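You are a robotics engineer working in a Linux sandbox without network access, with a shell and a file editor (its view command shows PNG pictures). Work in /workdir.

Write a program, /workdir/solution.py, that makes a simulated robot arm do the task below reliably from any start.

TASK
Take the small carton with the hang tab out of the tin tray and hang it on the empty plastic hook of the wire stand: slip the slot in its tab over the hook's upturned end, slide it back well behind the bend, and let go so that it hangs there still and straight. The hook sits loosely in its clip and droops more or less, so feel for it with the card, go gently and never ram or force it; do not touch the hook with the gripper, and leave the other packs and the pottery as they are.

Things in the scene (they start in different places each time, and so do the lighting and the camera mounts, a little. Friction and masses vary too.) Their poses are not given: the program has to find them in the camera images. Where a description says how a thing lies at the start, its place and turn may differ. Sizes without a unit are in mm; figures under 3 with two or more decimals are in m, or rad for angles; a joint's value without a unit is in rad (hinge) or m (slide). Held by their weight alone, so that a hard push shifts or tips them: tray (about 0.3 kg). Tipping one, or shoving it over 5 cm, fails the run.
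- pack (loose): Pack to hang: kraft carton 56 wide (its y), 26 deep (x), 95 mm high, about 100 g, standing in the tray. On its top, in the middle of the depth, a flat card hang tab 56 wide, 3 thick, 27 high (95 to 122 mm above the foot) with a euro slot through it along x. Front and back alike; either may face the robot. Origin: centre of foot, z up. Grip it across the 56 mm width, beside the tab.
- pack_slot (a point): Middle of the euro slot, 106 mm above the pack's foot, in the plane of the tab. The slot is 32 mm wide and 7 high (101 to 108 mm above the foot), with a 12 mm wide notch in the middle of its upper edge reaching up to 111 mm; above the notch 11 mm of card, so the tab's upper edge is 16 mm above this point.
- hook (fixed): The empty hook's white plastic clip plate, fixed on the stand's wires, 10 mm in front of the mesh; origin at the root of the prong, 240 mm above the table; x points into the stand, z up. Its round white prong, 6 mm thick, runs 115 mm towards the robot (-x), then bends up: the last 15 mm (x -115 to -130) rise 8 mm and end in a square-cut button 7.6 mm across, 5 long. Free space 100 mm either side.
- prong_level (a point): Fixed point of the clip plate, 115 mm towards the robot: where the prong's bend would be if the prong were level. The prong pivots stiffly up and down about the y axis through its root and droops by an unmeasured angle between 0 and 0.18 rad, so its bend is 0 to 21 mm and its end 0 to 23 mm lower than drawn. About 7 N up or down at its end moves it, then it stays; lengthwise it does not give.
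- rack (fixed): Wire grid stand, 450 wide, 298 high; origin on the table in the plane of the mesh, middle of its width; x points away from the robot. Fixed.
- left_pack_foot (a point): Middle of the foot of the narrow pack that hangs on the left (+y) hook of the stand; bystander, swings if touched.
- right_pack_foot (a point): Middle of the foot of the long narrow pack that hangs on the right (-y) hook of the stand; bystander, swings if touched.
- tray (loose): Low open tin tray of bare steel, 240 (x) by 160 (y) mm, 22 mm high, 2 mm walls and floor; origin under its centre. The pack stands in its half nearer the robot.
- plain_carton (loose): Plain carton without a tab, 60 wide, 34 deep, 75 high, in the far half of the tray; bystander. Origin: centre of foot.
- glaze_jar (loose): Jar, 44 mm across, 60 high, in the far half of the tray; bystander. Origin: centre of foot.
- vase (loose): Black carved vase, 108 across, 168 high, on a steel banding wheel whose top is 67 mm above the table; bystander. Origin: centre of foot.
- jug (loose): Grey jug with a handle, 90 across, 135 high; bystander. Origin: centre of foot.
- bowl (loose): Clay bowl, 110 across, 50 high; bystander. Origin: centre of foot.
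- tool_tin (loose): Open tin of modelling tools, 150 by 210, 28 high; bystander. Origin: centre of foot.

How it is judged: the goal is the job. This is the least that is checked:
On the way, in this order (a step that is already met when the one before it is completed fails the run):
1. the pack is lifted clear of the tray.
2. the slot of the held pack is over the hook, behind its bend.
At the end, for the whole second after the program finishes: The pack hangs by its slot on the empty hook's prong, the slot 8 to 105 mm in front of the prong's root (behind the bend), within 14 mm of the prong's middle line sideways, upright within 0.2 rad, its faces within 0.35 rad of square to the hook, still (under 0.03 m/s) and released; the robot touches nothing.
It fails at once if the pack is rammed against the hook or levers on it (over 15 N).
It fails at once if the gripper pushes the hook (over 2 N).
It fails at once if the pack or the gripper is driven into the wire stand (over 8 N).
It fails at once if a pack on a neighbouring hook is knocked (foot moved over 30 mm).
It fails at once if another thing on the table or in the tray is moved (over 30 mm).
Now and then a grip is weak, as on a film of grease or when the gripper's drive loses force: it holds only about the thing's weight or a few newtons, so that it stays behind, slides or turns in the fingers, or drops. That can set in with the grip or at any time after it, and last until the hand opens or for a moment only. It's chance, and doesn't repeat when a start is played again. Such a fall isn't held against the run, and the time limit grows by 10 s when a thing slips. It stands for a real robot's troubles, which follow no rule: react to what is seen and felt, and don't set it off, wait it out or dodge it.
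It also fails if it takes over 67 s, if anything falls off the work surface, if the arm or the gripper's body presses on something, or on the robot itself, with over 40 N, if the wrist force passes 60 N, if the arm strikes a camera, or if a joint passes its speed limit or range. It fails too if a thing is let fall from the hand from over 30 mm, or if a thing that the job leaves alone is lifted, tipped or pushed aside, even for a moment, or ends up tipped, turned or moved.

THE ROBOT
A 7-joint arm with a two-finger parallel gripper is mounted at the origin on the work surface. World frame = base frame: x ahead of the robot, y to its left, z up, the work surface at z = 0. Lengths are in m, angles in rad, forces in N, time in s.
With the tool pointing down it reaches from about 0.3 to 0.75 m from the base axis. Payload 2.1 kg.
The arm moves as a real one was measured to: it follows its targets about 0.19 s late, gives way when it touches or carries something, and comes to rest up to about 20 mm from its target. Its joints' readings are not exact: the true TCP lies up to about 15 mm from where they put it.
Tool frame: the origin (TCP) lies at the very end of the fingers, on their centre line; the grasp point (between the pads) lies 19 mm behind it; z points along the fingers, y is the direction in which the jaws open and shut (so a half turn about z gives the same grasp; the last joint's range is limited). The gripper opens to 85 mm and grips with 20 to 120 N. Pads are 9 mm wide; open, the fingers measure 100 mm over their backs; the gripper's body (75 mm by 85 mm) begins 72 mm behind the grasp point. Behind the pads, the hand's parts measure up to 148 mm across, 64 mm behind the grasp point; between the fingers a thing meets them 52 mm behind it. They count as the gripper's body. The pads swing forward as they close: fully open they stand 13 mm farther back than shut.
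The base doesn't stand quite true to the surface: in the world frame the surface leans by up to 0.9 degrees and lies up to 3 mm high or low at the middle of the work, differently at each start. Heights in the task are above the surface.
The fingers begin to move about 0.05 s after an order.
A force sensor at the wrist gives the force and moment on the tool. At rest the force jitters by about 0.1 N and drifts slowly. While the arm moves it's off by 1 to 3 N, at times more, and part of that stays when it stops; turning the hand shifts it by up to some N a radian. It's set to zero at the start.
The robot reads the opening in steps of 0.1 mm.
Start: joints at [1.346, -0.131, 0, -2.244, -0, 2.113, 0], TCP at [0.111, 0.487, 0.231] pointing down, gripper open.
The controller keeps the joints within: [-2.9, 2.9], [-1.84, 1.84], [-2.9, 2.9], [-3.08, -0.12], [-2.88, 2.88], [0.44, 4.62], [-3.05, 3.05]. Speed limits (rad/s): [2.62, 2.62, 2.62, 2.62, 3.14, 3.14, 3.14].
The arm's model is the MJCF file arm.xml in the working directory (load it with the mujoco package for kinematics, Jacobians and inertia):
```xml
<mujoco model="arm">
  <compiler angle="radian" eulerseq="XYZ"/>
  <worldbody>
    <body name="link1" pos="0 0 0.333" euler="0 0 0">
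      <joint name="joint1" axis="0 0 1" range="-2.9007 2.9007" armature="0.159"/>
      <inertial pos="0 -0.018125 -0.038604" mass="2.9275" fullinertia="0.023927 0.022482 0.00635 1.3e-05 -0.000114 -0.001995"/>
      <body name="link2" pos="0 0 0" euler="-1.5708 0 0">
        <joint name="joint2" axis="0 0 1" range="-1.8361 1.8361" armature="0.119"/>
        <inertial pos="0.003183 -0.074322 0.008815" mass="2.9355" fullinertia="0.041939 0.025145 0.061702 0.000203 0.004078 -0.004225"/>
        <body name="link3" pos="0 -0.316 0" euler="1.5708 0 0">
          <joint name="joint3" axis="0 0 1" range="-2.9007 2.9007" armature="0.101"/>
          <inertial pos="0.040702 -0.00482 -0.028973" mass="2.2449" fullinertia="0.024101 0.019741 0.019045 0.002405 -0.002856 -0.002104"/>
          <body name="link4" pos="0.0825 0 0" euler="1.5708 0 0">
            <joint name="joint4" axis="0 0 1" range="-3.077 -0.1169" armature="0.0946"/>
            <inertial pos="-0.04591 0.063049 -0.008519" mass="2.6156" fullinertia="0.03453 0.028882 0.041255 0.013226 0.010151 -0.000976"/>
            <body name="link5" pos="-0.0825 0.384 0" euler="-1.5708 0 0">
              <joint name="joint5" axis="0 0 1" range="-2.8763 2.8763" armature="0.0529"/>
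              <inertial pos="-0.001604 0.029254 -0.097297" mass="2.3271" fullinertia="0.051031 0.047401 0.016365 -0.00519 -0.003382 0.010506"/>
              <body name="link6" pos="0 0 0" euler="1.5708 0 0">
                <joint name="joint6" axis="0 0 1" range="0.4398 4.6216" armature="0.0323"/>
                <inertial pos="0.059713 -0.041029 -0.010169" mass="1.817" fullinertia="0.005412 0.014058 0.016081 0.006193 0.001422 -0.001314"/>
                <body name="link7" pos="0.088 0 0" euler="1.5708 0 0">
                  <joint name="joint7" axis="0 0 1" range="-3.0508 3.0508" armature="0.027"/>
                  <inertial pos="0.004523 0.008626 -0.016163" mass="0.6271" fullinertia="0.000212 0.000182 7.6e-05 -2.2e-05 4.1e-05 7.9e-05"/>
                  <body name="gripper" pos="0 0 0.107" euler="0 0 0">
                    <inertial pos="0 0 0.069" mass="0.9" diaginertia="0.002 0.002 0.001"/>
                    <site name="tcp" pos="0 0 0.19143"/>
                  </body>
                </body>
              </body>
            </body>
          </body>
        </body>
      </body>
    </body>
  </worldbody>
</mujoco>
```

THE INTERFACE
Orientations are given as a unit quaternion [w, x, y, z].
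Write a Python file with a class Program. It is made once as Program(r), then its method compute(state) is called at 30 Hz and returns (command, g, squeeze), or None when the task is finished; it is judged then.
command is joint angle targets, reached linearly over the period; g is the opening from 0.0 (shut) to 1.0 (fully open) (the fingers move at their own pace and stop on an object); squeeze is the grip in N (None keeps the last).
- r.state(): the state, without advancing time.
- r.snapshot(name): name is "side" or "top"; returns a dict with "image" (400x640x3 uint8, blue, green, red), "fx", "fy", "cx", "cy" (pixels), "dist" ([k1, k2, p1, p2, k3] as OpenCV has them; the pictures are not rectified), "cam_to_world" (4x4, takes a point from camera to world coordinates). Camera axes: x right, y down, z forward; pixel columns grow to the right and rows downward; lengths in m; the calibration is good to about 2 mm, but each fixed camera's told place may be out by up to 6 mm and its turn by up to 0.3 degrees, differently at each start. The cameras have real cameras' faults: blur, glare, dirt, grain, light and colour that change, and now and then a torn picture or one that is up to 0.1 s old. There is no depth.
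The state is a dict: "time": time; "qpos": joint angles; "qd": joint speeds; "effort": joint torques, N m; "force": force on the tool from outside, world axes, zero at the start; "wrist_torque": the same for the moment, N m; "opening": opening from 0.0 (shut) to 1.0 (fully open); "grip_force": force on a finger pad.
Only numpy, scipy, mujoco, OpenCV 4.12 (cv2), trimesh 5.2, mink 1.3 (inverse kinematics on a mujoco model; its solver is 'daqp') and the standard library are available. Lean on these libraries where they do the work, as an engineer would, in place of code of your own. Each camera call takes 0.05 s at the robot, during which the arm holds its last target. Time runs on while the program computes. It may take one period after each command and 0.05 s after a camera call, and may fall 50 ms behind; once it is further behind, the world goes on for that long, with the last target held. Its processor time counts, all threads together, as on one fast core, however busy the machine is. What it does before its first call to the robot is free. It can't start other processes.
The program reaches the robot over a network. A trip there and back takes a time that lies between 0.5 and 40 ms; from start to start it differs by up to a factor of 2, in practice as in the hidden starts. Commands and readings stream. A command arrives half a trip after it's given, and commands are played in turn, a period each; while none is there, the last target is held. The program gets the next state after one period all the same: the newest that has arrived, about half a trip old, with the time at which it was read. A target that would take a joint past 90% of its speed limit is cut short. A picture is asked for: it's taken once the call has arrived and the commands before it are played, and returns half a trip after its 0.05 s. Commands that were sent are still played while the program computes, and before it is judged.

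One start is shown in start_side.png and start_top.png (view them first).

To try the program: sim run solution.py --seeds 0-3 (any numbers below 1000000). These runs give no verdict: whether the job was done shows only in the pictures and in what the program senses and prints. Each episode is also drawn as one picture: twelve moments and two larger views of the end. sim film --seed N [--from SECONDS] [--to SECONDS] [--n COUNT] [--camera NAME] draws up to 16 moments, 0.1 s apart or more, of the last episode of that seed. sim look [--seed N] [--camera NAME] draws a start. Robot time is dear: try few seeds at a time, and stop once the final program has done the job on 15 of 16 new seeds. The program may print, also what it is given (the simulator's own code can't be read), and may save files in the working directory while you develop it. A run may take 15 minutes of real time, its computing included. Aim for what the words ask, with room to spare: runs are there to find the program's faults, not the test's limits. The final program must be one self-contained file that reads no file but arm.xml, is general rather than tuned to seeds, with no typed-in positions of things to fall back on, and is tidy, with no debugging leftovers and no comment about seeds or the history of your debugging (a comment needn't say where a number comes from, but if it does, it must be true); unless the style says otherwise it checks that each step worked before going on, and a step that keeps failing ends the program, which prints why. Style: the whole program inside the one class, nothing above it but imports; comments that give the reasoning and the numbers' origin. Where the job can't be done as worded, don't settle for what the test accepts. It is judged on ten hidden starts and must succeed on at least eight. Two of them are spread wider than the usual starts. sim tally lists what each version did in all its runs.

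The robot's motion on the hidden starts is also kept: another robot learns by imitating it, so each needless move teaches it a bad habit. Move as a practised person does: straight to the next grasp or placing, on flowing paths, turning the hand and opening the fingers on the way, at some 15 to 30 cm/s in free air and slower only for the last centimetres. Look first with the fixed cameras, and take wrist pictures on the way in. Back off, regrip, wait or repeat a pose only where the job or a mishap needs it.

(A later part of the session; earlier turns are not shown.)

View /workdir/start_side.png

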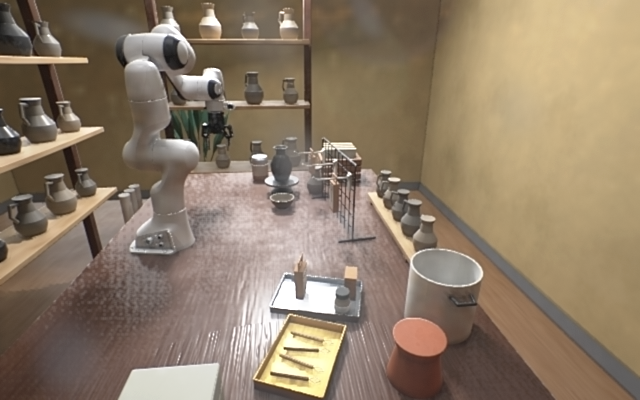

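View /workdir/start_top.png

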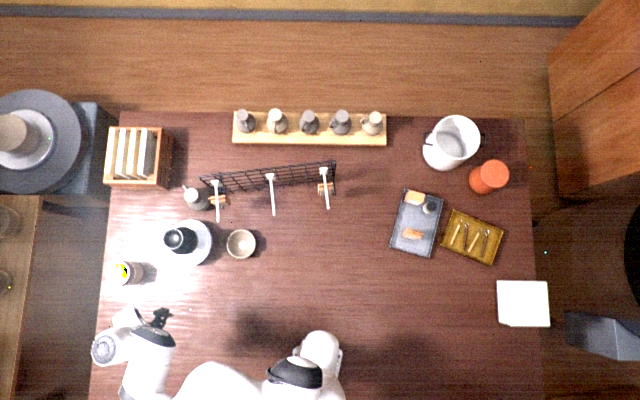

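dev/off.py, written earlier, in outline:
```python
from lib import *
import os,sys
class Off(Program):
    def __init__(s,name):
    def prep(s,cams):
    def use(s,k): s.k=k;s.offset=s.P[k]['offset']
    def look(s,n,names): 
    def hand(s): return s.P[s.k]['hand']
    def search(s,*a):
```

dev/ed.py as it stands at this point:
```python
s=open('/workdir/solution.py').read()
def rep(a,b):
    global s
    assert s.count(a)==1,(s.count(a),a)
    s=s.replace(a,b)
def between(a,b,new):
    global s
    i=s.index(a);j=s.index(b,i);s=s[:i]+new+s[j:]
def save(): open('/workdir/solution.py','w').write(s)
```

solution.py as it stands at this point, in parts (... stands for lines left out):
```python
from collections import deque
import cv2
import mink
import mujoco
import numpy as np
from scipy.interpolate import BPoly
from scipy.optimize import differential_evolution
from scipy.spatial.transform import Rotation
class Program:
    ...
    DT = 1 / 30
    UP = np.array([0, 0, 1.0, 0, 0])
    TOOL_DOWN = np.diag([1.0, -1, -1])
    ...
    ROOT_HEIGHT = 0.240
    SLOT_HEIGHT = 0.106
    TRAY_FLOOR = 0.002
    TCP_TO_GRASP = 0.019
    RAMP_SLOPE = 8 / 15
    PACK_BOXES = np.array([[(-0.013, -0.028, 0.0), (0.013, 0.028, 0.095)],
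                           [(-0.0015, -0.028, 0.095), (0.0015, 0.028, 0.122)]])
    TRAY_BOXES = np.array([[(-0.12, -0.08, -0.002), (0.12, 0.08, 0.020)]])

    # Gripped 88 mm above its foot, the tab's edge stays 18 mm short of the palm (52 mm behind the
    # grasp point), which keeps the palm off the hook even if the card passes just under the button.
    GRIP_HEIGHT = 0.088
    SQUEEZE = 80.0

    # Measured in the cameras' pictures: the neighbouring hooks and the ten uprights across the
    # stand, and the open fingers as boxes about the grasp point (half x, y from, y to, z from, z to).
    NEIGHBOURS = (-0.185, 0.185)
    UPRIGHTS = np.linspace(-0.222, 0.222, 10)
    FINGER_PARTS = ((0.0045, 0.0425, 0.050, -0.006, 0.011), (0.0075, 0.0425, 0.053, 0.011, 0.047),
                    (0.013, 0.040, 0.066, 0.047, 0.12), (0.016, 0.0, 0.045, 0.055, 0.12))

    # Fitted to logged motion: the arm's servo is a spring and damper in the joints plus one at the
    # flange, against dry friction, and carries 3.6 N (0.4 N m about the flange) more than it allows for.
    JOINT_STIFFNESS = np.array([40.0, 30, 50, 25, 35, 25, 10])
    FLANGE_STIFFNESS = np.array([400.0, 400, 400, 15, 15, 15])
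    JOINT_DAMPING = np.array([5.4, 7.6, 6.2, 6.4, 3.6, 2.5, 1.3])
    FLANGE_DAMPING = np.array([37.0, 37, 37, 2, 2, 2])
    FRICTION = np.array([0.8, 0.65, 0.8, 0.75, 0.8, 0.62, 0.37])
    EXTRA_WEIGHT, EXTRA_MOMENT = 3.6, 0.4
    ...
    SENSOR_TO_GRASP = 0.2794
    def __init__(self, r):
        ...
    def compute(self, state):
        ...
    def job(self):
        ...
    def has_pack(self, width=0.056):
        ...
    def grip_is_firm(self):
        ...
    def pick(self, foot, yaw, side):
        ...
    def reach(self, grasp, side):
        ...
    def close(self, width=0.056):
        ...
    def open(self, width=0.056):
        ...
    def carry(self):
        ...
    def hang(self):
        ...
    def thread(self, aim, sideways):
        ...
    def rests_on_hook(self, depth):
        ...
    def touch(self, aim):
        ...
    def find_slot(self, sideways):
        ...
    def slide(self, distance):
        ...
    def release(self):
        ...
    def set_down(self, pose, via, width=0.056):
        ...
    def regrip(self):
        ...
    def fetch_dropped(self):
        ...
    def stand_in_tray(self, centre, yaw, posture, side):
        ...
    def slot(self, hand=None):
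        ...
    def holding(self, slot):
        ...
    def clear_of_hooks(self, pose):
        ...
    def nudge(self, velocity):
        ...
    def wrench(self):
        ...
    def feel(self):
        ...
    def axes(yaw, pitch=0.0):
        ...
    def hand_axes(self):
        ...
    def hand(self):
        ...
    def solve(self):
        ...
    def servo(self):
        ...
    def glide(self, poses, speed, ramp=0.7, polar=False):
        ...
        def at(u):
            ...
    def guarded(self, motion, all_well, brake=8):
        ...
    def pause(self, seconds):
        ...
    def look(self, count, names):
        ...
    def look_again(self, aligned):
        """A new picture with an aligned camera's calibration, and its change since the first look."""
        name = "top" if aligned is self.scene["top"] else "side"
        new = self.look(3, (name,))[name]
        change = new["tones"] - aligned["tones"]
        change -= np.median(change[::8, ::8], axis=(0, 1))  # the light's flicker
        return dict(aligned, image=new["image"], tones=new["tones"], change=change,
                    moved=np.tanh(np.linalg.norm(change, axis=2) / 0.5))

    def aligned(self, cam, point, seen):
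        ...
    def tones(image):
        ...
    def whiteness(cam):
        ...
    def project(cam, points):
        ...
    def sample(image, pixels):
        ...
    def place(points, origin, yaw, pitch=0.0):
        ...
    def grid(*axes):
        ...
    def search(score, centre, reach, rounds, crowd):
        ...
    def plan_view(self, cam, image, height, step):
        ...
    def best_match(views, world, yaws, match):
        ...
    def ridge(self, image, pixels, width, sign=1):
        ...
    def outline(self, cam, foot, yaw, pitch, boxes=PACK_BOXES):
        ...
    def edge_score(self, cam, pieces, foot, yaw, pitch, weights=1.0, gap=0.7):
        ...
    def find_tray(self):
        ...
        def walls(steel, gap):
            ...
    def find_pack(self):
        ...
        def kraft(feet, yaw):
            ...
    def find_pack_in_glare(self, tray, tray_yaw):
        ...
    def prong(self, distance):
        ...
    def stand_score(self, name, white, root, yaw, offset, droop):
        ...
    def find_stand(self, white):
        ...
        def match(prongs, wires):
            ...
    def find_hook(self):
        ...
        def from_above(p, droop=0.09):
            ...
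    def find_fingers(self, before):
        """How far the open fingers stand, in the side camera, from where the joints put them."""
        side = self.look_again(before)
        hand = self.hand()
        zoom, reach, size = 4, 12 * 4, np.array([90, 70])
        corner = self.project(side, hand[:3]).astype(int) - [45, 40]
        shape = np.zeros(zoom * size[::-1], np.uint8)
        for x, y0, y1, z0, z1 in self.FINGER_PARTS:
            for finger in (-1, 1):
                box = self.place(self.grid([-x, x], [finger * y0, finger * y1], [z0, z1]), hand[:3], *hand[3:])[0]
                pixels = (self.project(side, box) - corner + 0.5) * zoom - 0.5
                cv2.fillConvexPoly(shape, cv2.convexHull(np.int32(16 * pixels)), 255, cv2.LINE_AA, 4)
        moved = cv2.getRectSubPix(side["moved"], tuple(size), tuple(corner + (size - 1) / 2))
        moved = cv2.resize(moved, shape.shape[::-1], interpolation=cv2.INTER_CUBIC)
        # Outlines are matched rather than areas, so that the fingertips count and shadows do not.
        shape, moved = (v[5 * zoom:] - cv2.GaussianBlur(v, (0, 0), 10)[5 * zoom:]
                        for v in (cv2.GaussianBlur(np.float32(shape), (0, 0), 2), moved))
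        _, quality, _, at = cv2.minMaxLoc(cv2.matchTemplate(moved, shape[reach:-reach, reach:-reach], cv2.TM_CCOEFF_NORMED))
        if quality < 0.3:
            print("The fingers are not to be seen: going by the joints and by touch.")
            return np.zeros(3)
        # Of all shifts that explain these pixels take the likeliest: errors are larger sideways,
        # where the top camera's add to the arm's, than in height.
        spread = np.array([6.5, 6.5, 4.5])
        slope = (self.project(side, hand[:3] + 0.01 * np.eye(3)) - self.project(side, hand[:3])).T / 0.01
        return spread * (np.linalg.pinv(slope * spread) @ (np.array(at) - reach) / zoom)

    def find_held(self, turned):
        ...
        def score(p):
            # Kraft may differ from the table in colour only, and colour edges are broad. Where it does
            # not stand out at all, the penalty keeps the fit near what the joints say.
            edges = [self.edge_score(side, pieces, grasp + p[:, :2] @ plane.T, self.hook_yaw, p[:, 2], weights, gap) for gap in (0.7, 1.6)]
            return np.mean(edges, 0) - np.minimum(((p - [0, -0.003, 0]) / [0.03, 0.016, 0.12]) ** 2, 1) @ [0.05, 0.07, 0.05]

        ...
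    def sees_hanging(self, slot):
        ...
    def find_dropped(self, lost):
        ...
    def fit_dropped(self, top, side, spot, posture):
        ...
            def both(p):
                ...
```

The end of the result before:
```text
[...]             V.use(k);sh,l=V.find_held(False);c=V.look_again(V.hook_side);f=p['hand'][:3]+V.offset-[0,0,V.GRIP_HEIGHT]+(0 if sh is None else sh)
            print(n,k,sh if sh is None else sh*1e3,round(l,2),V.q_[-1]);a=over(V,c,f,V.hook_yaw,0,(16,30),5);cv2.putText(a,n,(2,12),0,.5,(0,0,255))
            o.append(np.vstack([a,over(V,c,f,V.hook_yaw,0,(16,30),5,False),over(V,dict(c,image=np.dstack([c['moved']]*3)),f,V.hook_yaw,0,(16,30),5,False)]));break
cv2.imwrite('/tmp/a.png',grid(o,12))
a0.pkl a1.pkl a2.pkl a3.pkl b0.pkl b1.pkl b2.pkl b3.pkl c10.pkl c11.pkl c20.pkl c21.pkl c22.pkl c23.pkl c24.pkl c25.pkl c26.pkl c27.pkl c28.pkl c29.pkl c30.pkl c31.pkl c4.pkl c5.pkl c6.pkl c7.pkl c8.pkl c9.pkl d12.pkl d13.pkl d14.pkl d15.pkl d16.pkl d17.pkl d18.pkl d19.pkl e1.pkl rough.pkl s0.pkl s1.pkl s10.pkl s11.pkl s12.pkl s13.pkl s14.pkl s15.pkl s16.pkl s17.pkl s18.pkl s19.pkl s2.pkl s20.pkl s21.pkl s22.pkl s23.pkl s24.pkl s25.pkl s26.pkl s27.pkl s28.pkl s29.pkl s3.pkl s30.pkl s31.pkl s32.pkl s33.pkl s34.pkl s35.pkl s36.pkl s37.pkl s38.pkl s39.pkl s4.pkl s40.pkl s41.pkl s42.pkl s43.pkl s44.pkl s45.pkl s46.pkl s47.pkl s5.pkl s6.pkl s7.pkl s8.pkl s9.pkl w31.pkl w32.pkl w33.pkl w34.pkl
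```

```bash
cd /workdir/dev; python t6.py 2>&1 | cut -c1-220
```

```bash
cd /workdir/dev; cat > t11.py <<'E'
from off import *
import cv2 as C
orig=C.minMaxLoc
o=[]
for n in sys.argv[1:]:
    V=Off(n);V.find_pack()
    V.k=1
    Q=[]
    def mm(x):
        r=orig(x);Q.append(r[1]);return r
    C.minMaxLoc=mm
    off=V.find_fingers(V.tray_side);C.minMaxLoc=orig
    c=V.look_again(V.tray_side);u,v=V.project(c,V.hand()[:3]).astype(int)
    print(n,off*1e3,round(Q[-1],2))
    a=np.vstack([c['image'][v-40:v+40,u-45:u+45],V.scene['side']['image'][v-40:v+40,u-45:u+45],np.dstack([255*c['moved'][v-40:v+40,u-45:u+45]]*3)]).astype(np.uint8)
    a=cv2.resize(a,None,fx=3,fy=3,interpolation=2);cv2.putText(a,n,(2,12),0,.5,(0,0,255));o.append(a)
cv2.imwrite('/tmp/c.png',np.hstack(o[:5]))
E
python t11.py w33 w31 w32 w34 c20 c21 c22 c23 c24 c25 c26 c27 c28 c29 c30 c10 c11
```

```text
s0 [ 0.494 -0.329] -0.04 [0.68, 0.68, 0.84] glare [7. 8.] -0.05 0.58 | [0.53  0.185 0.238] -0.08 0.073 [2.79, 1.47, 2.78]
s1 [ 0.514 -0.353] 0.32 [0.69, 0.69, 0.83] glare [ 2. -1.] -0.00 0.58 | [0.552 0.141 0.245] -0.10 0.025 [3.52, 2.37, 3.52]
s2 [ 0.453 -0.195] -0.52 [0.66, 0.66, 0.83] glare [-1. 10.] -0.03 0.58 | [0.561 0.123 0.242] -0.04 0.046 [2.97, 1.75, 2.97]
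s3 [ 0.503 -0.306] 0.01 [0.73, 0.73, 0.86] glare [3. 1.] -0.00 0.62 | [0.558 0.039 0.229] 0.05 0.144 [3.1, 1.66, 3.1]
s4 [ 0.501 -0.205] -0.21 [0.65, 0.65, 0.82] glare [-0.  6.] 0.00 0.56 | [0.542 0.194 0.223] -0.11 0.190 [2.96, 1.7, 2.97]
s5 [ 0.448 -0.182] -0.57 [0.69, 0.69, 0.74] glare [ 6. -4.] -0.00 0.59 | [0.531 0.184 0.227] 0.03 0.162 [3.67, 1.37, 3.69]
s6 [ 0.463 -0.372] -0.22 [0.67, 0.67, 0.8] glare [-3. -2.] 0.15 0.57 | [0.504 0.03  0.237] 0.10 0.086 [2.43, 2.18, 2.43]
s7 [ 0.458 -0.167] 0.31 [0.65, 0.64, 0.84] glare [4. 9.] -0.01 0.55 | [0.529 0.249 0.226] 0.02 0.171 [2.78, 1.75, 2.79]
s8 [ 0.518 -0.351] -0.06 [0.66, 0.66, 0.83] glare [4. 3.] -0.07 0.54 | [0.555 0.15  0.23 ] 0.00 0.142 [2.85, 1.91, 2.85]
s9 [ 0.51  -0.268] 0.33 [0.6, 0.6, 0.62] glare [1. 5.] -0.01 0.51 | [0.579 0.115 0.247] -0.09 0.006 [3.07, 1.83, 3.09]
s10 [ 0.483 -0.238] -0.08 [0.64, 0.64, 0.82] glare [ 2. -1.] -0.05 0.56 | [0.541 0.175 0.249] -0.13 -0.006 [2.63, 1.55, 2.61]
s12 [ 0.391 -0.334] -0.39 [0.65, 0.65, 0.88] glare [ 5. -1.] -0.01 0.55 | [0.459 0.25  0.242] -0.06 0.043 [3.74, 2.2, 3.73]
s13 [ 0.51  -0.254] -0.31 [0.64, 0.64, 0.86] glare [4. 6.] -0.01 0.55 | [0.56  0.093 0.237] 0.08 0.087 [3.78, 2.03, 3.78]
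s14 [ 0.434 -0.341] 0.15 [0.62, 0.62, 0.78] glare [7. 1.] -0.20 0.51 | [0.535 0.148 0.233] 0.13 0.111 [3.86, 1.72, 3.86]
s15 [ 0.458 -0.3  ] -0.07 [0.77, 0.77, 0.87] glare [3. 2.] -0.00 0.67 | [0.556 0.187 0.247] 0.00 0.007 [4.01, 1.59, 4.02]
s16 [ 0.477 -0.373] -0.06 [0.74, 0.74, 0.88] glare [ 3. -0.] 0.00 0.64 | [0.55  0.183 0.231] -0.05 0.127 [4.07, 2.04, 4.07]
s17 [ 0.471 -0.313] 0.21 [0.67, 0.67, 0.77] glare [-1.  4.] 0.01 0.57 | [0.506 0.126 0.234] -0.17 0.111 [2.71, 1.74, 2.71]
s18 [ 0.519 -0.324] -0.39 [0.66, 0.66, 0.76] glare [-0.  3.] 0.06 0.57 | [0.553 0.064 0.224] 0.02 0.184 [3.2, 1.67, 3.22]
s19 [ 0.481 -0.205] -0.53 [0.67, 0.67, 0.79] glare [-2.  4.] -0.01 0.57 | [0.55  0.074 0.234] 0.04 0.105 [3.44, 1.56, 3.44]
s20 [ 0.448 -0.404] 0.51 [0.72, 0.72, 0.74] glare [ 6. -3.] 0.00 0.59 | [0.52  0.144 0.224] -0.07 0.186 [2.55, 1.77, 2.57]
s21 [ 0.481 -0.269] -0.56 [0.69, 0.69, 0.86] glare [-2.  7.] 0.00 0.59 | [0.541 0.192 0.224] 0.12 0.187 [3.75, 1.75, 3.75]
s22 [ 0.478 -0.43 ] 0.50 [0.67, 0.67, 0.8] glare [-1. -2.] -0.02 0.57 | [0.523 0.028 0.236] -0.05 0.095 [2.82, 2.28, 2.82]
s23 [ 0.509 -0.362] -0.10 [0.7, 0.71, 0.8] glare [ 5. -5.] -0.05 0.58 | [0.541 0.153 0.24 ] 0.01 0.063 [3.22, 1.58, 3.23]
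s24 [ 0.417 -0.339] 0.00 [0.69, 0.69, 0.84] glare [2. 6.] 0.00 0.59 | [0.552 0.111 0.234] -0.05 0.104 [2.76, 1.58, 2.76]
s25 [ 0.508 -0.311] 0.32 [0.69, 0.69, 0.8] glare [-0.  0.] 0.01 0.59 | [0.561 0.154 0.235] -0.08 0.098 [3.65, 2.03, 3.64]
s26 [ 0.468 -0.312] -0.09 [0.6, 0.61, 0.77] glare [-0.  8.] 0.01 0.5 | [0.52  0.131 0.245] -0.07 0.020 [3.75, 1.98, 3.74]
s27 [ 0.501 -0.234] -0.56 [0.63, 0.63, 0.88] glare [1. 4.] -0.00 0.54 | [0.519 0.137 0.235] 0.06 0.103 [2.65, 1.39, 2.65]
s28 [ 0.482 -0.336] 0.29 [0.67, 0.67, 0.8] glare [0. 2.] 0.00 0.57 | [0.549 0.184 0.234] 0.02 0.109 [2.52, 1.29, 2.52]
s29 [ 0.463 -0.389] 0.02 [0.55, 0.55, 0.83] glare [4. 2.] -0.03 0.45 | [0.512 0.233 0.229] -0.16 0.147 [2.62, 1.2, 2.62]
s30 [ 0.405 -0.22 ] -0.02 [0.69, 0.66, 0.84] glare [-3.  0.] -0.02 0.58 | [0.507 0.037 0.244] -0.01 0.029 [3.8, 1.89, 3.8]
s31 [ 0.51  -0.295] -0.28 [0.51, 0.51, 0.81] glare [-4.  2.] -0.00 0.41 | [0.56  0.218 0.238] -0.13 0.079 [2.67, 2.31, 2.67]
s32 [ 0.421 -0.184] 0.50 [0.76, 0.75, 0.77] glare [1. 6.] 0.00 0.65 | [0.539 0.206 0.238] -0.12 0.074 [2.98, 1.67, 2.98]
s33 [ 0.5   -0.338] 0.03 [0.61, 0.61, 0.76] glare [1. 2.] -0.00 0.51 | [0.552 0.197 0.231] -0.01 0.131 [3.07, 1.8, 3.08]
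s34 [ 0.399 -0.296] 0.34 [0.59, 0.59, 0.78] glare [2. 1.] -0.00 0.49 | [0.501 0.013 0.239] -0.04 0.067 [2.56, 2.16, 2.56]
s35 [ 0.384 -0.245] 0.35 [0.7, 0.7, 0.81] glare [ 3. -1.] -0.01 0.61 | [0.5   0.018 0.232] 0.02 0.121 [3.65, 1.97, 3.65]
s36 [ 0.386 -0.225] 0.35 [0.67, 0.67, 0.81] glare [0. 7.] -0.00 0.57 | [0.48  0.189 0.232] -0.07 0.122 [3.78, 1.76, 3.78]
s37 [ 0.506 -0.245] -0.24 [0.66, 0.66, 0.56] glare [-8.  9.] -0.00 0.56 | [0.555 0.216 0.239] -0.15 0.070 [2.69, 1.57, 2.68]
s38 [ 0.475 -0.37 ] -0.01 [0.64, 0.64, 0.77] glare [ 3. -5.] -0.04 0.54 | [0.551 0.023 0.225] -0.09 0.174 [3.78, 1.88, 3.79]
s39 [ 0.509 -0.308] -0.17 [0.63, 0.63, 0.76] glare [3. 3.] 0.00 0.53 | [0.554 0.173 0.233] 0.08 0.112 [3.33, 1.98, 3.32]
s40 [ 0.506 -0.243] -0.51 [0.66, 0.66, 0.75] glare [-0.  5.] 0.01 0.56 | [0.539 0.049 0.238] 0.08 0.079 [2.75, 2.27, 2.74]
s41 [ 0.546 -0.339] 0.39 [0.73, 0.73, 0.81] glare [ 4. -2.] -0.01 0.62 | [0.577 0.101 0.227] 0.08 0.158 [3.3, 1.59, 3.3]
s42 [ 0.444 -0.225] 0.57 [0.69, 0.69, 0.83] glare [1. 4.] -0.00 0.59 | [0.531 0.155 0.245] 0.08 0.023 [3.73, 1.45, 3.76]
s43 [ 0.494 -0.317] 0.07 [0.63, 0.63, 0.8] glare [1. 4.] -0.03 0.53 | [0.533 0.088 0.245] 0.10 0.024 [3.57, 1.92, 3.56]
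s44 [ 0.421 -0.239] 0.61 [0.74, 0.74, 0.9] glare [1. 5.] -0.02 0.64 | [0.514 0.149 0.233] -0.01 0.118 [3.31, 1.45, 3.32]
s45 [ 0.524 -0.336] -0.18 [0.67, 0.67, 0.49] glare [-3. -3.] -0.01 0.58 | [0.557 0.079 0.224] 0.01 0.184 [2.41, 1.93, 2.42]
s46 [ 0.496 -0.357] -0.03 [0.69, 0.69, 0.79] glare [5. 2.] -0.09 0.59 | [0.57  0.067 0.227] -0.04 0.159 [2.92, 1.44, 2.93]
s47 [ 0.45  -0.308] -0.08 [0.7, 0.7, 0.75] glare [-3.  4.] 0.02 0.62 | [0.533 0.163 0.228] 0.09 0.157 [2.78, 1.77, 2.78]
c11 [ 0.498 -0.258] -0.40 [0.37, 0.37, 0.53, 0.44, 0.49] glare [0. 0.] 0.00 0.49 | [0.545 0.108 0.233] 0.08 0.111 [3.45, 1.95, 3.46]
```

```text
The fingers are not to be seen: going by the joints and by touch.
w33 [0. 0. 0.] 0.18
w31 [ 7.186 14.484 13.575] 0.53
w32 [-5.366  4.852  4.823] 0.59
w34 [-6.122  5.696  5.396] 0.51
c20 [-4.531 -4.955 -4.171] 0.53
c21 [0.382 2.872 2.559] 0.69
c22 [-4.445  5.372  3.664] 0.48
c23 [-3.819 -2.338 -2.308] 0.84
c24 [-8.922 10.736  9.385] 0.79
c25 [-3.741  4.069  3.006] 0.55
c26 [-11.546   3.825   2.254] 0.79
c27 [ 0.693 -0.652 -0.566] 0.76
c28 [-3.21   3.712  2.781] 0.7
c29 [-2.528  1.35   0.903] 0.75
c30 [-3.505  3.585  3.449] 0.76
c10 [-6.289  7.55   6.451] 0.76
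c11 [-8.57   5.665  4.195] 0.74
```

View /tmp/c.png

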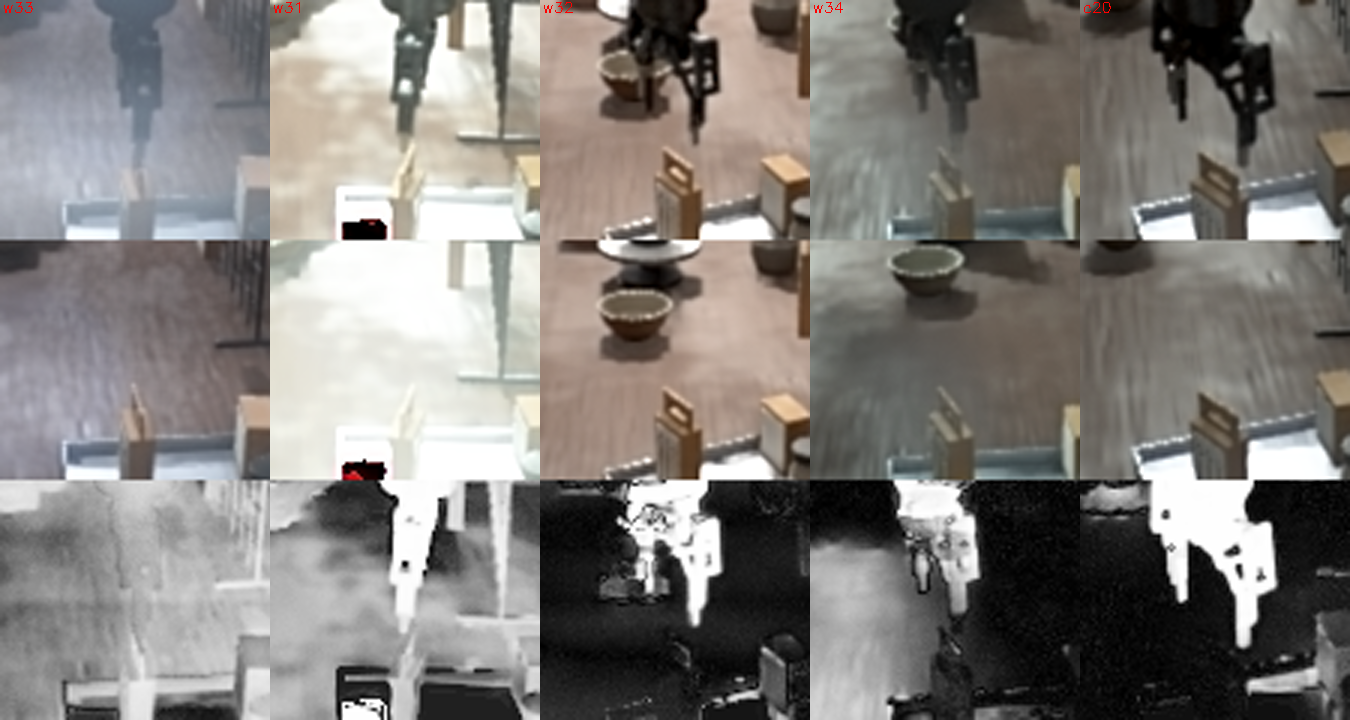

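```bash
cd /workdir/dev; cat > t12.py <<'E'
from off import *
from scipy.ndimage import median_filter
from multiprocessing import Pool
def f(n):
    cv2.setNumThreads(1)
    V=Off(n);V.find_pack();V.k=1
    side=V.look_again(V.tray_side);hand=V.hand();self=V
    zoom, reach, size = 4, 12 * 4, np.array([90, 70])
    corner = self.project(side, hand[:3]).astype(int) - [45, 40]
    shape = np.zeros(zoom * size[::-1], np.uint8)
    for x, y0, y1, z0, z1 in self.FINGER_PARTS:
        for finger in (-1, 1):
            box = self.place(self.grid([-x, x], [finger * y0, finger * y1], [z0, z1]), hand[:3], *hand[3:])[0]
            pixels = (self.project(side, box) - corner + 0.5) * zoom - 0.5
            cv2.fillConvexPoly(shape, cv2.convexHull(np.int32(16 * pixels)), 255, cv2.LINE_AA, 4)
    ch=side['change'];loc=ch-cv2.resize(median_filter(ch[4::8,4::8],(11,11,1)),(640,400))
    L=side['tones'][...,0]
    layers=dict(moved=side['moved'],loc=np.tanh(np.linalg.norm(loc,axis=2)/.5),dk=np.tanh(-loc[...,0]/.5),raw=-L)
    hp=lambda v:v[5 * zoom:] - cv2.GaussianBlur(v, (0, 0), 10)[5 * zoom:]
    S=hp(cv2.GaussianBlur(np.float32(shape), (0, 0), 2));M={}
    for k,l in layers.items():
        m=cv2.resize(cv2.getRectSubPix(np.ascontiguousarray(l,np.float32), tuple(size), tuple(corner + (size - 1) / 2)), shape.shape[::-1], interpolation=cv2.INTER_CUBIC)
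        M[k]=cv2.matchTemplate(hp(m),S[reach:-reach, reach:-reach],cv2.TM_CCOEFF_NORMED)
    M['sum']=(M['moved']+M['raw'])/2
    t=n.ljust(4)
    for k,m in M.items():
        _,q,_,at=cv2.minMaxLoc(m);t+=f' | {k} {q:.2f} {(at[0]-reach)/4:5.2f} {(at[1]-reach)/4:5.2f}'
    return t
names=['w31','w32','w33','w34']+[f'c{i}' for i in list(range(4,12))+list(range(20,32))]+[f'd{i}' for i in range(12,20)]
for t in Pool(4).map(f,names):print(t)
E
python t12.py
```

```text
w31  | moved 0.53  2.00 -6.50 | loc 0.48  1.50 -2.25 | dk 0.53  2.00 -6.25 | raw 0.42  2.00 -6.75 | sum 0.48  2.00 -6.50
w32  | moved 0.59 -1.75 -2.00 | loc 0.59 -1.75 -2.00 | dk 0.52 -1.50 -1.50 | raw 0.46 -1.75 -3.25 | sum 0.52 -1.75 -2.75
w33  | moved 0.18  1.00  2.50 | loc 0.60 -1.75 -0.75 | dk 0.60 -1.75 -0.50 | raw 0.66 -1.50 -0.75 | sum 0.28 -1.25 -3.00
w34  | moved 0.51 -2.25 -2.50 | loc 0.53 -2.25 -2.25 | dk 0.59 -2.25 -1.25 | raw 0.59 -2.50 -2.50 | sum 0.55 -2.25 -2.25
c4   | moved 0.74 -2.25  1.25 | loc 0.73 -2.25  1.25 | dk 0.70 -2.25  0.75 | raw 0.51 -2.25 -3.00 | sum 0.62 -2.25  0.75
c5   | moved 0.55 -3.25 -2.25 | loc 0.55 -3.25 -2.50 | dk 0.52 -3.75 -2.25 | raw 0.32 -3.75 -4.25 | sum 0.42 -3.25 -3.25
c6   | moved 0.32 -1.00 -5.75 | loc 0.45 -0.25 -5.50 | dk 0.57 -0.25 -0.50 | raw 0.51 -0.25 -0.75 | sum 0.39 -0.50 -5.50
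c7   | moved 0.68 -1.00  0.25 | loc 0.69 -1.00  0.25 | dk 0.62 -1.00 -0.50 | raw 0.52 -1.25 -1.25 | sum 0.59 -1.25 -0.75
c8   | moved 0.84 -1.00 -1.25 | loc 0.83 -1.00 -1.25 | dk 0.81 -1.00 -1.50 | raw 0.70 -1.00 -1.75 | sum 0.77 -1.00 -1.50
c9   | moved 0.68  1.25 -1.00 | loc 0.68  1.25 -1.00 | dk 0.59  1.50 -1.50 | raw 0.50  1.50 -2.50 | sum 0.58  1.50 -1.50
c10  | moved 0.76 -2.25 -3.00 | loc 0.75 -2.25 -3.25 | dk 0.81 -2.25 -2.25 | raw 0.65 -2.25 -2.50 | sum 0.71 -2.25 -2.75
c11  | moved 0.74 -3.00 -2.00 | loc 0.73 -3.00 -2.00 | dk 0.74 -3.00 -2.00 | raw 0.63 -3.00 -2.50 | sum 0.68 -3.00 -2.25
c20  | moved 0.53 -1.50  2.50 | loc 0.52 -1.50  2.50 | dk 0.49 -1.50  2.50 | raw 0.41 -1.25  1.25 | sum 0.46 -1.50  2.00
c21  | moved 0.69  0.00 -1.25 | loc 0.68  0.00 -1.25 | dk 0.69  0.00 -1.50 | raw 0.55  0.25 -2.75 | sum 0.61  0.00 -1.75
c22  | moved 0.48 -2.00 -2.25 | loc 0.52 -2.00 -1.75 | dk 0.42 -2.25 -1.50 | raw 0.41 -2.25 -3.00 | sum 0.44 -2.00 -2.50
c23  | moved 0.84 -1.25  1.25 | loc 0.83 -1.25  1.25 | dk 0.83 -1.25  1.25 | raw 0.62 -1.50 -3.75 | sum 0.72 -1.25  0.75
c24  | moved 0.79 -3.50 -4.75 | loc 0.78 -3.50 -4.75 | dk 0.75 -3.50 -5.00 | raw 0.69 -3.75 -5.25 | sum 0.74 -3.50 -5.00
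c25  | moved 0.55 -1.50 -1.50 | loc 0.49 -1.50 -2.50 | dk 0.61 -1.50 -1.50 | raw 0.51 -1.50 -2.00 | sum 0.53 -1.50 -1.75
c26  | moved 0.79 -4.25 -1.00 | loc 0.79 -4.25 -1.00 | dk 0.74 -4.25 -1.25 | raw 0.58 -4.25 -2.50 | sum 0.68 -4.25 -1.50
c27  | moved 0.76  0.25  0.25 | loc 0.75  0.25  0.00 | dk 0.74  0.25  0.25 | raw 0.57  0.25 -0.50 | sum 0.67  0.25  0.00
c28  | moved 0.70 -1.25 -1.50 | loc 0.70 -1.25 -1.50 | dk 0.68 -1.25 -1.75 | raw 0.59 -1.25 -2.50 | sum 0.64 -1.25 -2.00
c29  | moved 0.75 -1.00 -0.50 | loc 0.74 -1.00 -0.75 | dk 0.72 -1.00 -0.50 | raw 0.64 -1.00 -0.50 | sum 0.69 -1.00 -0.50
c30  | moved 0.76 -1.25 -1.50 | loc 0.77 -1.25 -1.75 | dk 0.74 -1.25 -2.00 | raw 0.53 -1.50 -2.50 | sum 0.64 -1.25 -2.00
c31  | moved 0.53  2.00 -6.25 | loc 0.47  1.50 -2.25 | dk 0.53  2.00 -6.25 | raw 0.43  2.00 -6.75 | sum 0.48  2.00 -6.50
d12  | moved 0.59 -2.25 -2.00 | loc 0.62 -2.00 -1.50 | dk 0.41 -3.50 -2.25 | raw 0.34 -3.00 -6.25 | sum 0.42 -2.50 -2.75
d13  | moved 0.66  0.00 -1.00 | loc 0.64  0.00 -1.25 | dk 0.65  0.00 -1.25 | raw 0.44  0.25 -2.00 | sum 0.55  0.25 -1.50
d14  | moved 0.77 -1.50 -1.25 | loc 0.76 -1.50 -1.25 | dk 0.73 -1.25 -1.25 | raw 0.63 -1.50 -2.00 | sum 0.69 -1.50 -1.75
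d15  | moved 0.80 -2.25 -4.75 | loc 0.79 -2.25 -5.00 | dk 0.79 -2.25 -5.00 | raw 0.65 -2.25 -5.75 | sum 0.72 -2.25 -5.25
d16  | moved 0.73 -2.25  2.00 | loc 0.74 -2.25  2.00 | dk 0.63 -2.50  0.50 | raw 0.58 -2.50  0.75 | sum 0.65 -2.50  1.00
d17  | moved 0.67 -3.25 -2.75 | loc 0.68 -3.25 -3.00 | dk 0.69 -3.25 -3.00 | raw 0.60 -3.25 -4.00 | sum 0.63 -3.25 -3.50
d18  | moved 0.73 -2.00 -1.75 | loc 0.68 -2.00 -1.75 | dk 0.65 -2.00 -2.25 | raw 0.47 -2.00 -3.00 | sum 0.59 -2.00 -2.25
d19  | moved 0.80  0.00 -3.00 | loc 0.79  0.00 -3.00 | dk 0.79  0.00 -3.00 | raw 0.59  0.00 -4.50 | sum 0.69  0.00 -3.50
```

```bash
cd /workdir/dev; cat > t13.py <<'E'
from off import *
from scipy.ndimage import median_filter
o=[]
for n in sys.argv[1:]:
    V=Off(n);V.find_pack();V.k=1
    c=V.look_again(V.tray_side);h=V.hand();u,v=V.project(c,h[:3]).astype(int)
    ch=c['change'];loc=ch-cv2.resize(median_filter(ch[4::8,4::8],(11,11,1)),(640,400))
    cr=lambda x:x[v-30:v+20,u-20:u+20]
    a=np.vstack([cr(c['image']),np.dstack([255*cr(np.tanh(np.linalg.norm(loc,axis=2)/.5))]*3)]).clip(0,255).astype(np.uint8)
    a=cv2.resize(a,None,fx=7,fy=7,interpolation=2);cv2.putText(a,n,(2,12),0,.5,(0,0,255))
    for w in V.project(c,V.place([[0,-.046,-.006],[0,.046,-.006]],h[:3],*h[3:])[0]): cv2.circle(a,tuple(((w-[u-20,v-30]+.5)*7).astype(int)),2,(0,255,0),-1)
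    o.append(a)
cv2.imwrite('/tmp/c.png',np.hstack(o))
E
python t13.py c6 w31 c24 c8 w33
```

View /tmp/c.png

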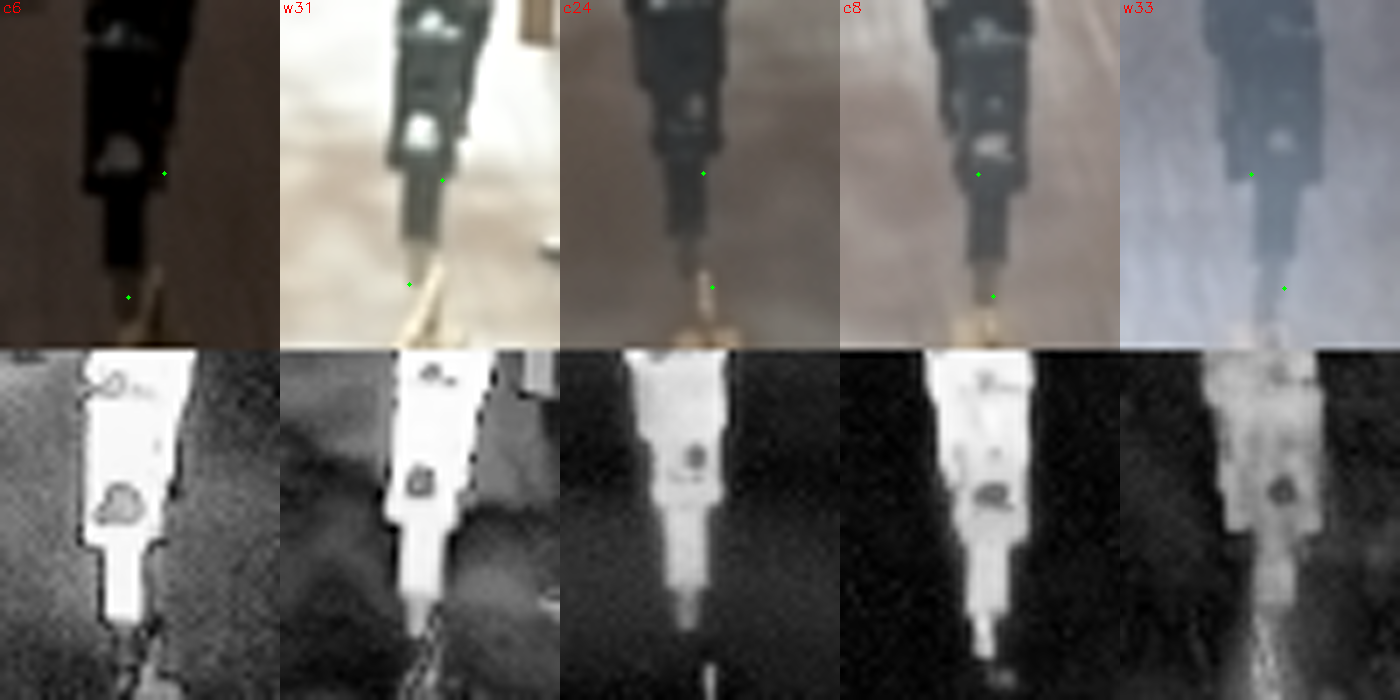

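```bash
cd /workdir/dev; cat > t14.py <<'E'
from off import *
from scipy.ndimage import median_filter
from scipy.optimize import minimize
from multiprocessing import Pool
zoom, reach, size = 4, 12 * 4, np.array([90, 70])
hp=lambda v:v[5 * zoom:] - cv2.GaussianBlur(v, (0, 0), 10)[5 * zoom:]
def prep(n):
    V=Off(n);V.find_pack();V.k=1
    side=V.look_again(V.tray_side);hand=V.hand()
    corner = V.project(side, hand[:3]).astype(int) - [45, 40]
    ch=side['change'];loc=ch-cv2.resize(median_filter(ch[4::8,4::8],(11,11,1)),(640,400))
    l=np.tanh(np.linalg.norm(loc,axis=2)/.5)
    m=cv2.resize(cv2.getRectSubPix(l, tuple(size), tuple(corner + (size - 1) / 2)), tuple(zoom*size), interpolation=cv2.INTER_CUBIC)
    return n,{k:v for k,v in side.items() if k in('fx','fy','cx','cy','dist','cam_to_world')},hand,corner,hp(m)
names=['w31','w32','w33','w34']+[f'c{i}' for i in list(range(4,12))+list(range(20,31))]+[f'd{i}' for i in range(12,20)]
P=Program
def match(d,parts):
    n,side,hand,corner,m=d
    shape = np.zeros(zoom * size[::-1], np.uint8)
    for x, y0, y1, z0, z1,w in parts:
        for finger in (-1, 1):
            box = P.place(P.grid([-x, x], [finger * y0, finger * y1], [z0, z1]), hand[:3], *hand[3:])[0]
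            pixels = (P.project(side, box) - corner + 0.5) * zoom - 0.5
            cv2.fillConvexPoly(shape, cv2.convexHull(np.int32(16 * pixels)), int(255*w), cv2.LINE_AA, 4)
    S=hp(cv2.GaussianBlur(np.float32(shape), (0, 0), 2))
    M=cv2.matchTemplate(m,S[reach:-reach, reach:-reach],cv2.TM_CCOEFF_NORMED);_,q,_,at=cv2.minMaxLoc(M)
    M2=M.copy();M2[max(at[1]-12,0):at[1]+13]=-1
    return q,(at[0]-reach)/4,(at[1]-reach)/4,M2.max()
def parts(p):
    a=np.array(p)*1e-3
    return [(a[0],.0425,a[1],-.006,a[2],.65),(a[3],.0425,a[4],a[2],a[5],1),(a[6],a[7],a[8],a[5],.12,1),(a[9],0,a[10],a[11],.12,1)]
def score(p): return np.mean([match(d,parts(p))[0] for d in D])
if __name__=='__main__':
    D=Pool(4).map(prep,names)
    s,h=D[0][1],D[0][2];print('px/10mm',P.project(s,h[:3]+.01*np.eye(3))-P.project(s,h[:3]))
    p=np.array([4.5,50,13,7.5,53,44,13,40,66,16,45,55.]);best=score(p);pool=Pool(4)
    for step in (4,2,2,1,1):
        for i in range(len(p)):
            c=[p+k*step*np.eye(len(p))[i] for k in(-2,-1,1,2)];r=pool.map(score,c)
            if max(r)>best:best=max(r);p=c[int(np.argmax(r))]
        print(p,best,flush=True)
    old=[(*q,1) for q in P.FINGER_PARTS];R=[]
    for d in D: R.append([*match(d,old),*match(d,parts(p))]);print(d[0],np.array(R[-1]))
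    print(np.mean(R,0),np.std(R,0))
E
python t14.py
```

```text
px/10mm [[ 3.367 -0.077]
 [-0.426 -1.637]
 [ 0.145 -3.001]]
[ 4.5 54.   5.   7.5 53.  44.  13.  44.  66.  16.  37.  59. ] 0.6876523052492449
[ 4.5 58.   7.   7.5 51.  48.  13.  42.  66.  16.  35.  61. ] 0.7106380904874494
[ 4.5 54.   9.   7.5 51.  50.  13.  42.  66.  16.  35.  63. ] 0.722423525587205
[ 3.5 52.  11.   7.5 51.  52.  13.  41.  66.  16.  35.  65. ] 0.7300331861742081
[ 3.5 51.  12.   7.5 51.  52.  13.  41.  66.  16.  37.  66. ] 0.7330016811047831
w31 [ 0.478  1.5   -2.25   0.411  0.539  1.25  -1.     0.412]
w32 [ 0.591 -1.75  -2.     0.445  0.653 -1.75  -1.     0.431]
w33 [ 0.604 -1.75  -0.75   0.483  0.625 -2.     0.25   0.521]
w34 [ 0.534 -2.25  -2.25   0.486  0.581 -2.    -0.5    0.422]
c4 [ 0.726 -2.25   1.25   0.638  0.79  -2.25   1.75   0.626]
c5 [ 0.547 -3.25  -2.5    0.495  0.629 -3.25  -1.5    0.477]
c6 [ 0.447 -0.25  -5.5    0.368  0.436  0.25  -5.25   0.406]
c7 [ 0.689 -1.     0.25   0.558  0.725 -1.     1.     0.544]
c8 [ 0.829 -1.    -1.25   0.734  0.871 -1.     0.     0.714]
c9 [ 0.681  1.25  -1.     0.589  0.739  1.25  -0.25   0.537]
c10 [ 0.75  -2.25  -3.25   0.689  0.842 -2.25  -1.25   0.645]
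c11 [ 0.728 -3.    -2.     0.583  0.772 -3.    -1.25   0.567]
c20 [ 0.522 -1.5    2.5    0.404  0.557 -1.5    3.75   0.388]
c21 [ 0.684  0.    -1.25   0.587  0.76   0.25   0.25   0.576]
c22 [ 0.516 -2.    -1.75   0.422  0.562 -2.     0.25   0.406]
c23 [ 0.828 -1.25   1.25   0.73   0.882 -1.25   3.     0.703]
c24 [ 0.779 -3.5   -4.75   0.694  0.867 -3.5   -2.75   0.675]
c25 [ 0.485 -1.5   -2.5    0.453  0.547 -1.5   -0.25   0.405]
c26 [ 0.787 -4.25  -1.     0.691  0.884 -4.25   0.5    0.65 ]
c27 [0.75  0.25  0.    0.617 0.842 0.25  1.    0.592]
c28 [ 0.695 -1.25  -1.5    0.592  0.755 -1.5    0.     0.552]
c29 [ 0.735 -1.    -0.75   0.679  0.818 -1.     1.25   0.638]
c30 [ 0.773 -1.25  -1.75   0.691  0.835 -1.25  -0.5    0.651]
d12 [ 0.618 -2.    -1.5    0.485  0.665 -2.    -0.5    0.506]
d13 [ 0.637  0.    -1.25   0.554  0.706  0.    -0.75   0.498]
d14 [ 0.764 -1.5   -1.25   0.612  0.815 -1.5   -0.5    0.587]
d15 [ 0.791 -2.25  -5.     0.67   0.866 -2.25  -3.5    0.687]
d16 [ 0.739 -2.25   2.     0.654  0.811 -2.25   3.     0.633]
d17 [ 0.677 -3.25  -3.     0.572  0.728 -3.25  -1.75   0.524]
d18 [ 0.679 -2.    -1.75   0.575  0.756 -2.    -1.25   0.531]
d19 [ 0.793  0.    -3.     0.643  0.863  0.    -1.75   0.63 ]
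[ 0.673 -1.5   -1.532  0.574  0.733 -1.492 -0.306  0.553] [0.109 1.301 1.802 0.103 0.121 1.31  1.799 0.098]
```

```bash
cd /workdir/dev; cat > t15.py <<'E'
from t14 import *
import t14
def prep2(n):
    V=Off(n);V.find_pack();V.k=1
    side=V.look_again(V.tray_side);hand=V.hand()
    corner = V.project(side, hand[:3]).astype(int) - [45, 40]
    ch=side['change'];loc=ch-cv2.resize(median_filter(ch[4::8,4::8],(11,11,1)),(640,400))
    l=np.tanh(np.linalg.norm(loc,axis=2)/.5);dk=np.tanh(-loc[...,0]/.5)
    out=[]
    for x in (l,dk,l+dk,l+2*dk):
        m=cv2.resize(cv2.getRectSubPix(np.ascontiguousarray(x), tuple(size), tuple(corner + (size - 1) / 2)), tuple(zoom*size), interpolation=cv2.INTER_CUBIC)
        out.append((n,{k:v for k,v in side.items() if k in('fx','fy','cx','cy','dist','cam_to_world')},hand,corner,hp(m)))
    return out
D=Pool(4).map(prep2,names);p=[3.5,51,12,7.5,51,52,13,41,66,16,37,66];R=[]
for d in D: R.append(np.concatenate([(lambda r:[r[0],r[2],r[0]-r[3]])(match(x,parts(p))) for x in d]));print(d[0][0].ljust(4),np.round(R[-1],2))
print(np.mean(R,0),np.min(R,0),sep='\n')
E
python t15.py
```

```text
w31  [ 0.54 -1.    0.13  0.59 -1.5   0.05  0.61 -1.25  0.09  0.61 -1.25  0.08]
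w32  [ 0.65 -1.    0.22  0.6  -0.75  0.19  0.67 -1.    0.21  0.65 -1.    0.2 ]
w33  [0.62 0.25 0.1  0.6  0.75 0.11 0.71 0.5  0.1  0.69 0.5  0.11]
w34  [ 0.58 -0.5   0.16  0.67  0.    0.24  0.68 -0.25  0.22  0.68  0.    0.22]
c4   [0.79 1.75 0.16 0.77 1.5  0.16 0.8  1.5  0.17 0.79 1.5  0.17]
c5   [ 0.63 -1.5   0.15  0.57 -1.5   0.19  0.66 -1.5   0.2   0.64 -1.5   0.21]
c6   [ 0.44 -5.25  0.03  0.65  1.    0.13  0.62  0.75  0.1   0.64  1.    0.11]
c7   [0.72 1.   0.18 0.67 0.75 0.21 0.72 0.75 0.21 0.71 0.75 0.22]
c8   [0.87 0.   0.16 0.85 0.   0.18 0.87 0.   0.17 0.86 0.   0.17]
c9   [ 0.74 -0.25  0.2   0.64 -0.25  0.2   0.71 -0.25  0.21  0.69 -0.25  0.2 ]
c10  [ 0.84 -1.25  0.2   0.9  -1.    0.24  0.9  -1.    0.22  0.9  -1.    0.23]
c11  [ 0.77 -1.25  0.2   0.78 -1.    0.2   0.79 -1.25  0.21  0.79 -1.25  0.21]
c20  [0.56 3.75 0.17 0.54 3.75 0.16 0.55 3.75 0.17 0.55 3.75 0.16]
c21  [0.76 0.25 0.18 0.77 0.25 0.2  0.8  0.25 0.2  0.8  0.25 0.21]
c22  [0.56 0.25 0.16 0.46 0.25 0.1  0.53 0.25 0.14 0.5  0.25 0.12]
c23  [0.88 3.   0.18 0.88 3.   0.17 0.89 3.   0.18 0.89 3.   0.18]
c24  [ 0.87 -2.75  0.19  0.85 -2.75  0.2   0.87 -2.75  0.2   0.86 -2.75  0.2 ]
c25  [ 0.55 -0.25  0.14  0.67  0.25  0.21  0.67  0.    0.2   0.67  0.25  0.2 ]
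c26  [0.88 0.5  0.23 0.83 0.5  0.2  0.87 0.5  0.22 0.86 0.5  0.21]
c27  [0.84 1.   0.25 0.84 1.25 0.25 0.86 1.25 0.26 0.86 1.25 0.26]
c28  [0.76 0.   0.2  0.74 0.   0.19 0.76 0.   0.2  0.75 0.   0.2 ]
c29  [0.82 1.25 0.18 0.81 1.5  0.19 0.84 1.5  0.19 0.83 1.5  0.19]
c30  [ 0.84 -0.5   0.18  0.82 -0.5   0.22  0.86 -0.5   0.22  0.85 -0.5   0.22]
d12  [ 0.67 -0.5   0.16  0.43 -0.5   0.12  0.52 -0.75  0.14  0.48 -0.75  0.13]
d13  [ 0.71 -0.75  0.21  0.72 -0.75  0.21  0.72 -0.75  0.21  0.72 -0.75  0.21]
d14  [ 0.81 -0.5   0.23  0.77 -0.5   0.23  0.8  -0.5   0.23  0.79 -0.5   0.23]
d15  [ 0.87 -3.5   0.18  0.88 -3.5   0.25  0.9  -3.5   0.23  0.9  -3.5   0.24]
d16  [0.81 3.   0.18 0.69 2.75 0.17 0.78 3.   0.2  0.75 3.   0.18]
d17  [ 0.73 -1.75  0.2   0.75 -1.75  0.23  0.77 -1.75  0.22  0.76 -1.75  0.23]
d18  [ 0.76 -1.25  0.22  0.73 -1.25  0.22  0.76 -1.25  0.24  0.75 -1.25  0.23]
d19  [ 0.86 -1.75  0.23  0.86 -1.75  0.26  0.87 -1.75  0.25  0.87 -1.75  0.25]
[ 0.733 -0.306  0.18   0.721 -0.056  0.189  0.753 -0.097  0.193  0.744 -0.073  0.192]
[ 0.436 -5.25   0.03   0.433 -3.5    0.053  0.517 -3.5    0.09   0.481 -3.5    0.077]
```

```bash
cd /workdir/dev; python - <<'E'
from ed import *
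rep("from scipy.optimize import","from scipy.ndimage import median_filter\nfrom scipy.optimize import")
between("    # Measured in the cameras' pictures: the neighbouring","    # Fitted to logged motion",'''    # Measured in the cameras' pictures: the neighbouring hooks and the ten uprights across the stand, and
    # an open finger as boxes about the grasp point (half x, y from, y to, z from, z to, darkness).
    NEIGHBOURS = (-0.185, 0.185)
    UPRIGHTS = np.linspace(-0.222, 0.222, 10)
    FINGER_PARTS = ((0.0035, 0.0425, 0.051, -0.006, 0.012, 165), (0.0075, 0.0425, 0.051, 0.012, 0.052, 255),
                    (0.013, 0.041, 0.066, 0.052, 0.12, 255), (0.016, 0.0, 0.037, 0.066, 0.12, 255))

''')
rep('''        change -= np.median(change[::8, ::8], axis=(0, 1))  # the light's flicker
''','''        # Flicker and glare are broad, so a median over 88 pixels takes them out and leaves the things.
        change -= cv2.resize(median_filter(change[4::8, 4::8], (11, 11, 1)), change.shape[1::-1])
''')
rep("for x, y0, y1, z0, z1 in self.FINGER_PARTS","for x, y0, y1, z0, z1, darkness in self.FINGER_PARTS")
rep("(16 * pixels)), 255,","(16 * pixels)), darkness,")
rep('''        moved = cv2.getRectSubPix(side["moved"], tuple(size), tuple(corner + (size - 1) / 2))
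''','''        # The fingers are new in the picture, and darker than what they hide.
        moved = side["moved"] - np.tanh(side["change"][..., 0] / 0.5)
        moved = cv2.getRectSubPix(moved, tuple(size), tuple(corner + (size - 1) / 2))
''')
rep("if quality < 0.3:\n","if quality < 0.35:  # true fits score 0.5 to 0.9\n")
rep("(p - [0, -0.003, 0]) /","(p - [0, -0.002, 0]) /")
save()
E
cat swing.py t10.py; python t11.py w31 w33 c6 c24 c20 d15
```

```text


class Program(Program):
    def release(s):
        slot = s.slot(); s.goal = s.holding(slot); s.notes['hung'] = slot
        yield from s.open(); t0 = s.state['time']
        yield from s.glide([s.goal + 0.09 * s.UP, s.goal + np.r_[s.frame @ [-0.20, 0, 0.10], 0, 0]], 0.3, 0.5)
        yield from s.pause(.1)
        s.notes['burst'] = [(s.r.snapshot(n), s.r.state()['time'] - t0) for n in ['top', 'side'] * 22]
from off import *
rows=[]
for n in sys.argv[1:]:
    V=Off(n);V.find_hook();B=V.N['burst'];p=V.tip+V.frame@V.N['hung']
    for k,cam in enumerate((V.scene['top'],V.hook_side)):
        u,v=V.project(cam,p-[0,0,.06]).astype(int);S=np.array([b[0]['image'][v-20:v+20,u-20:u+20] for b in B[k::2]]).astype(np.float32);S*=S.mean()/S.mean((1,2,3),keepdims=True)
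        f=lambda x:cv2.resize(x.clip(0,255).astype(np.uint8),None,fx=5,fy=5,interpolation=2)
        rows.append(np.hstack([f(S.mean(0)),f(S[:7].std(0)*8),f(S[-7:].std(0)*8),cv2.resize(S[:,(20,32)[k]].astype(np.uint8),(200,200),interpolation=2)]))
    print(B[0][1],B[-1][1])
cv2.imwrite('/tmp/a.png',grid(rows,2))
w31 [4.644 2.425 2.724] 0.61
w33 [-5.013 -0.569 -1.014] 0.71
c6 [-0.769 -1.587 -1.342] 0.62
c24 [-9.179  6.418  5.543] 0.87
c20 [-4.849 -7.65  -6.295] 0.55
d15 [-5.714  8.415  7.12 ] 0.9
```

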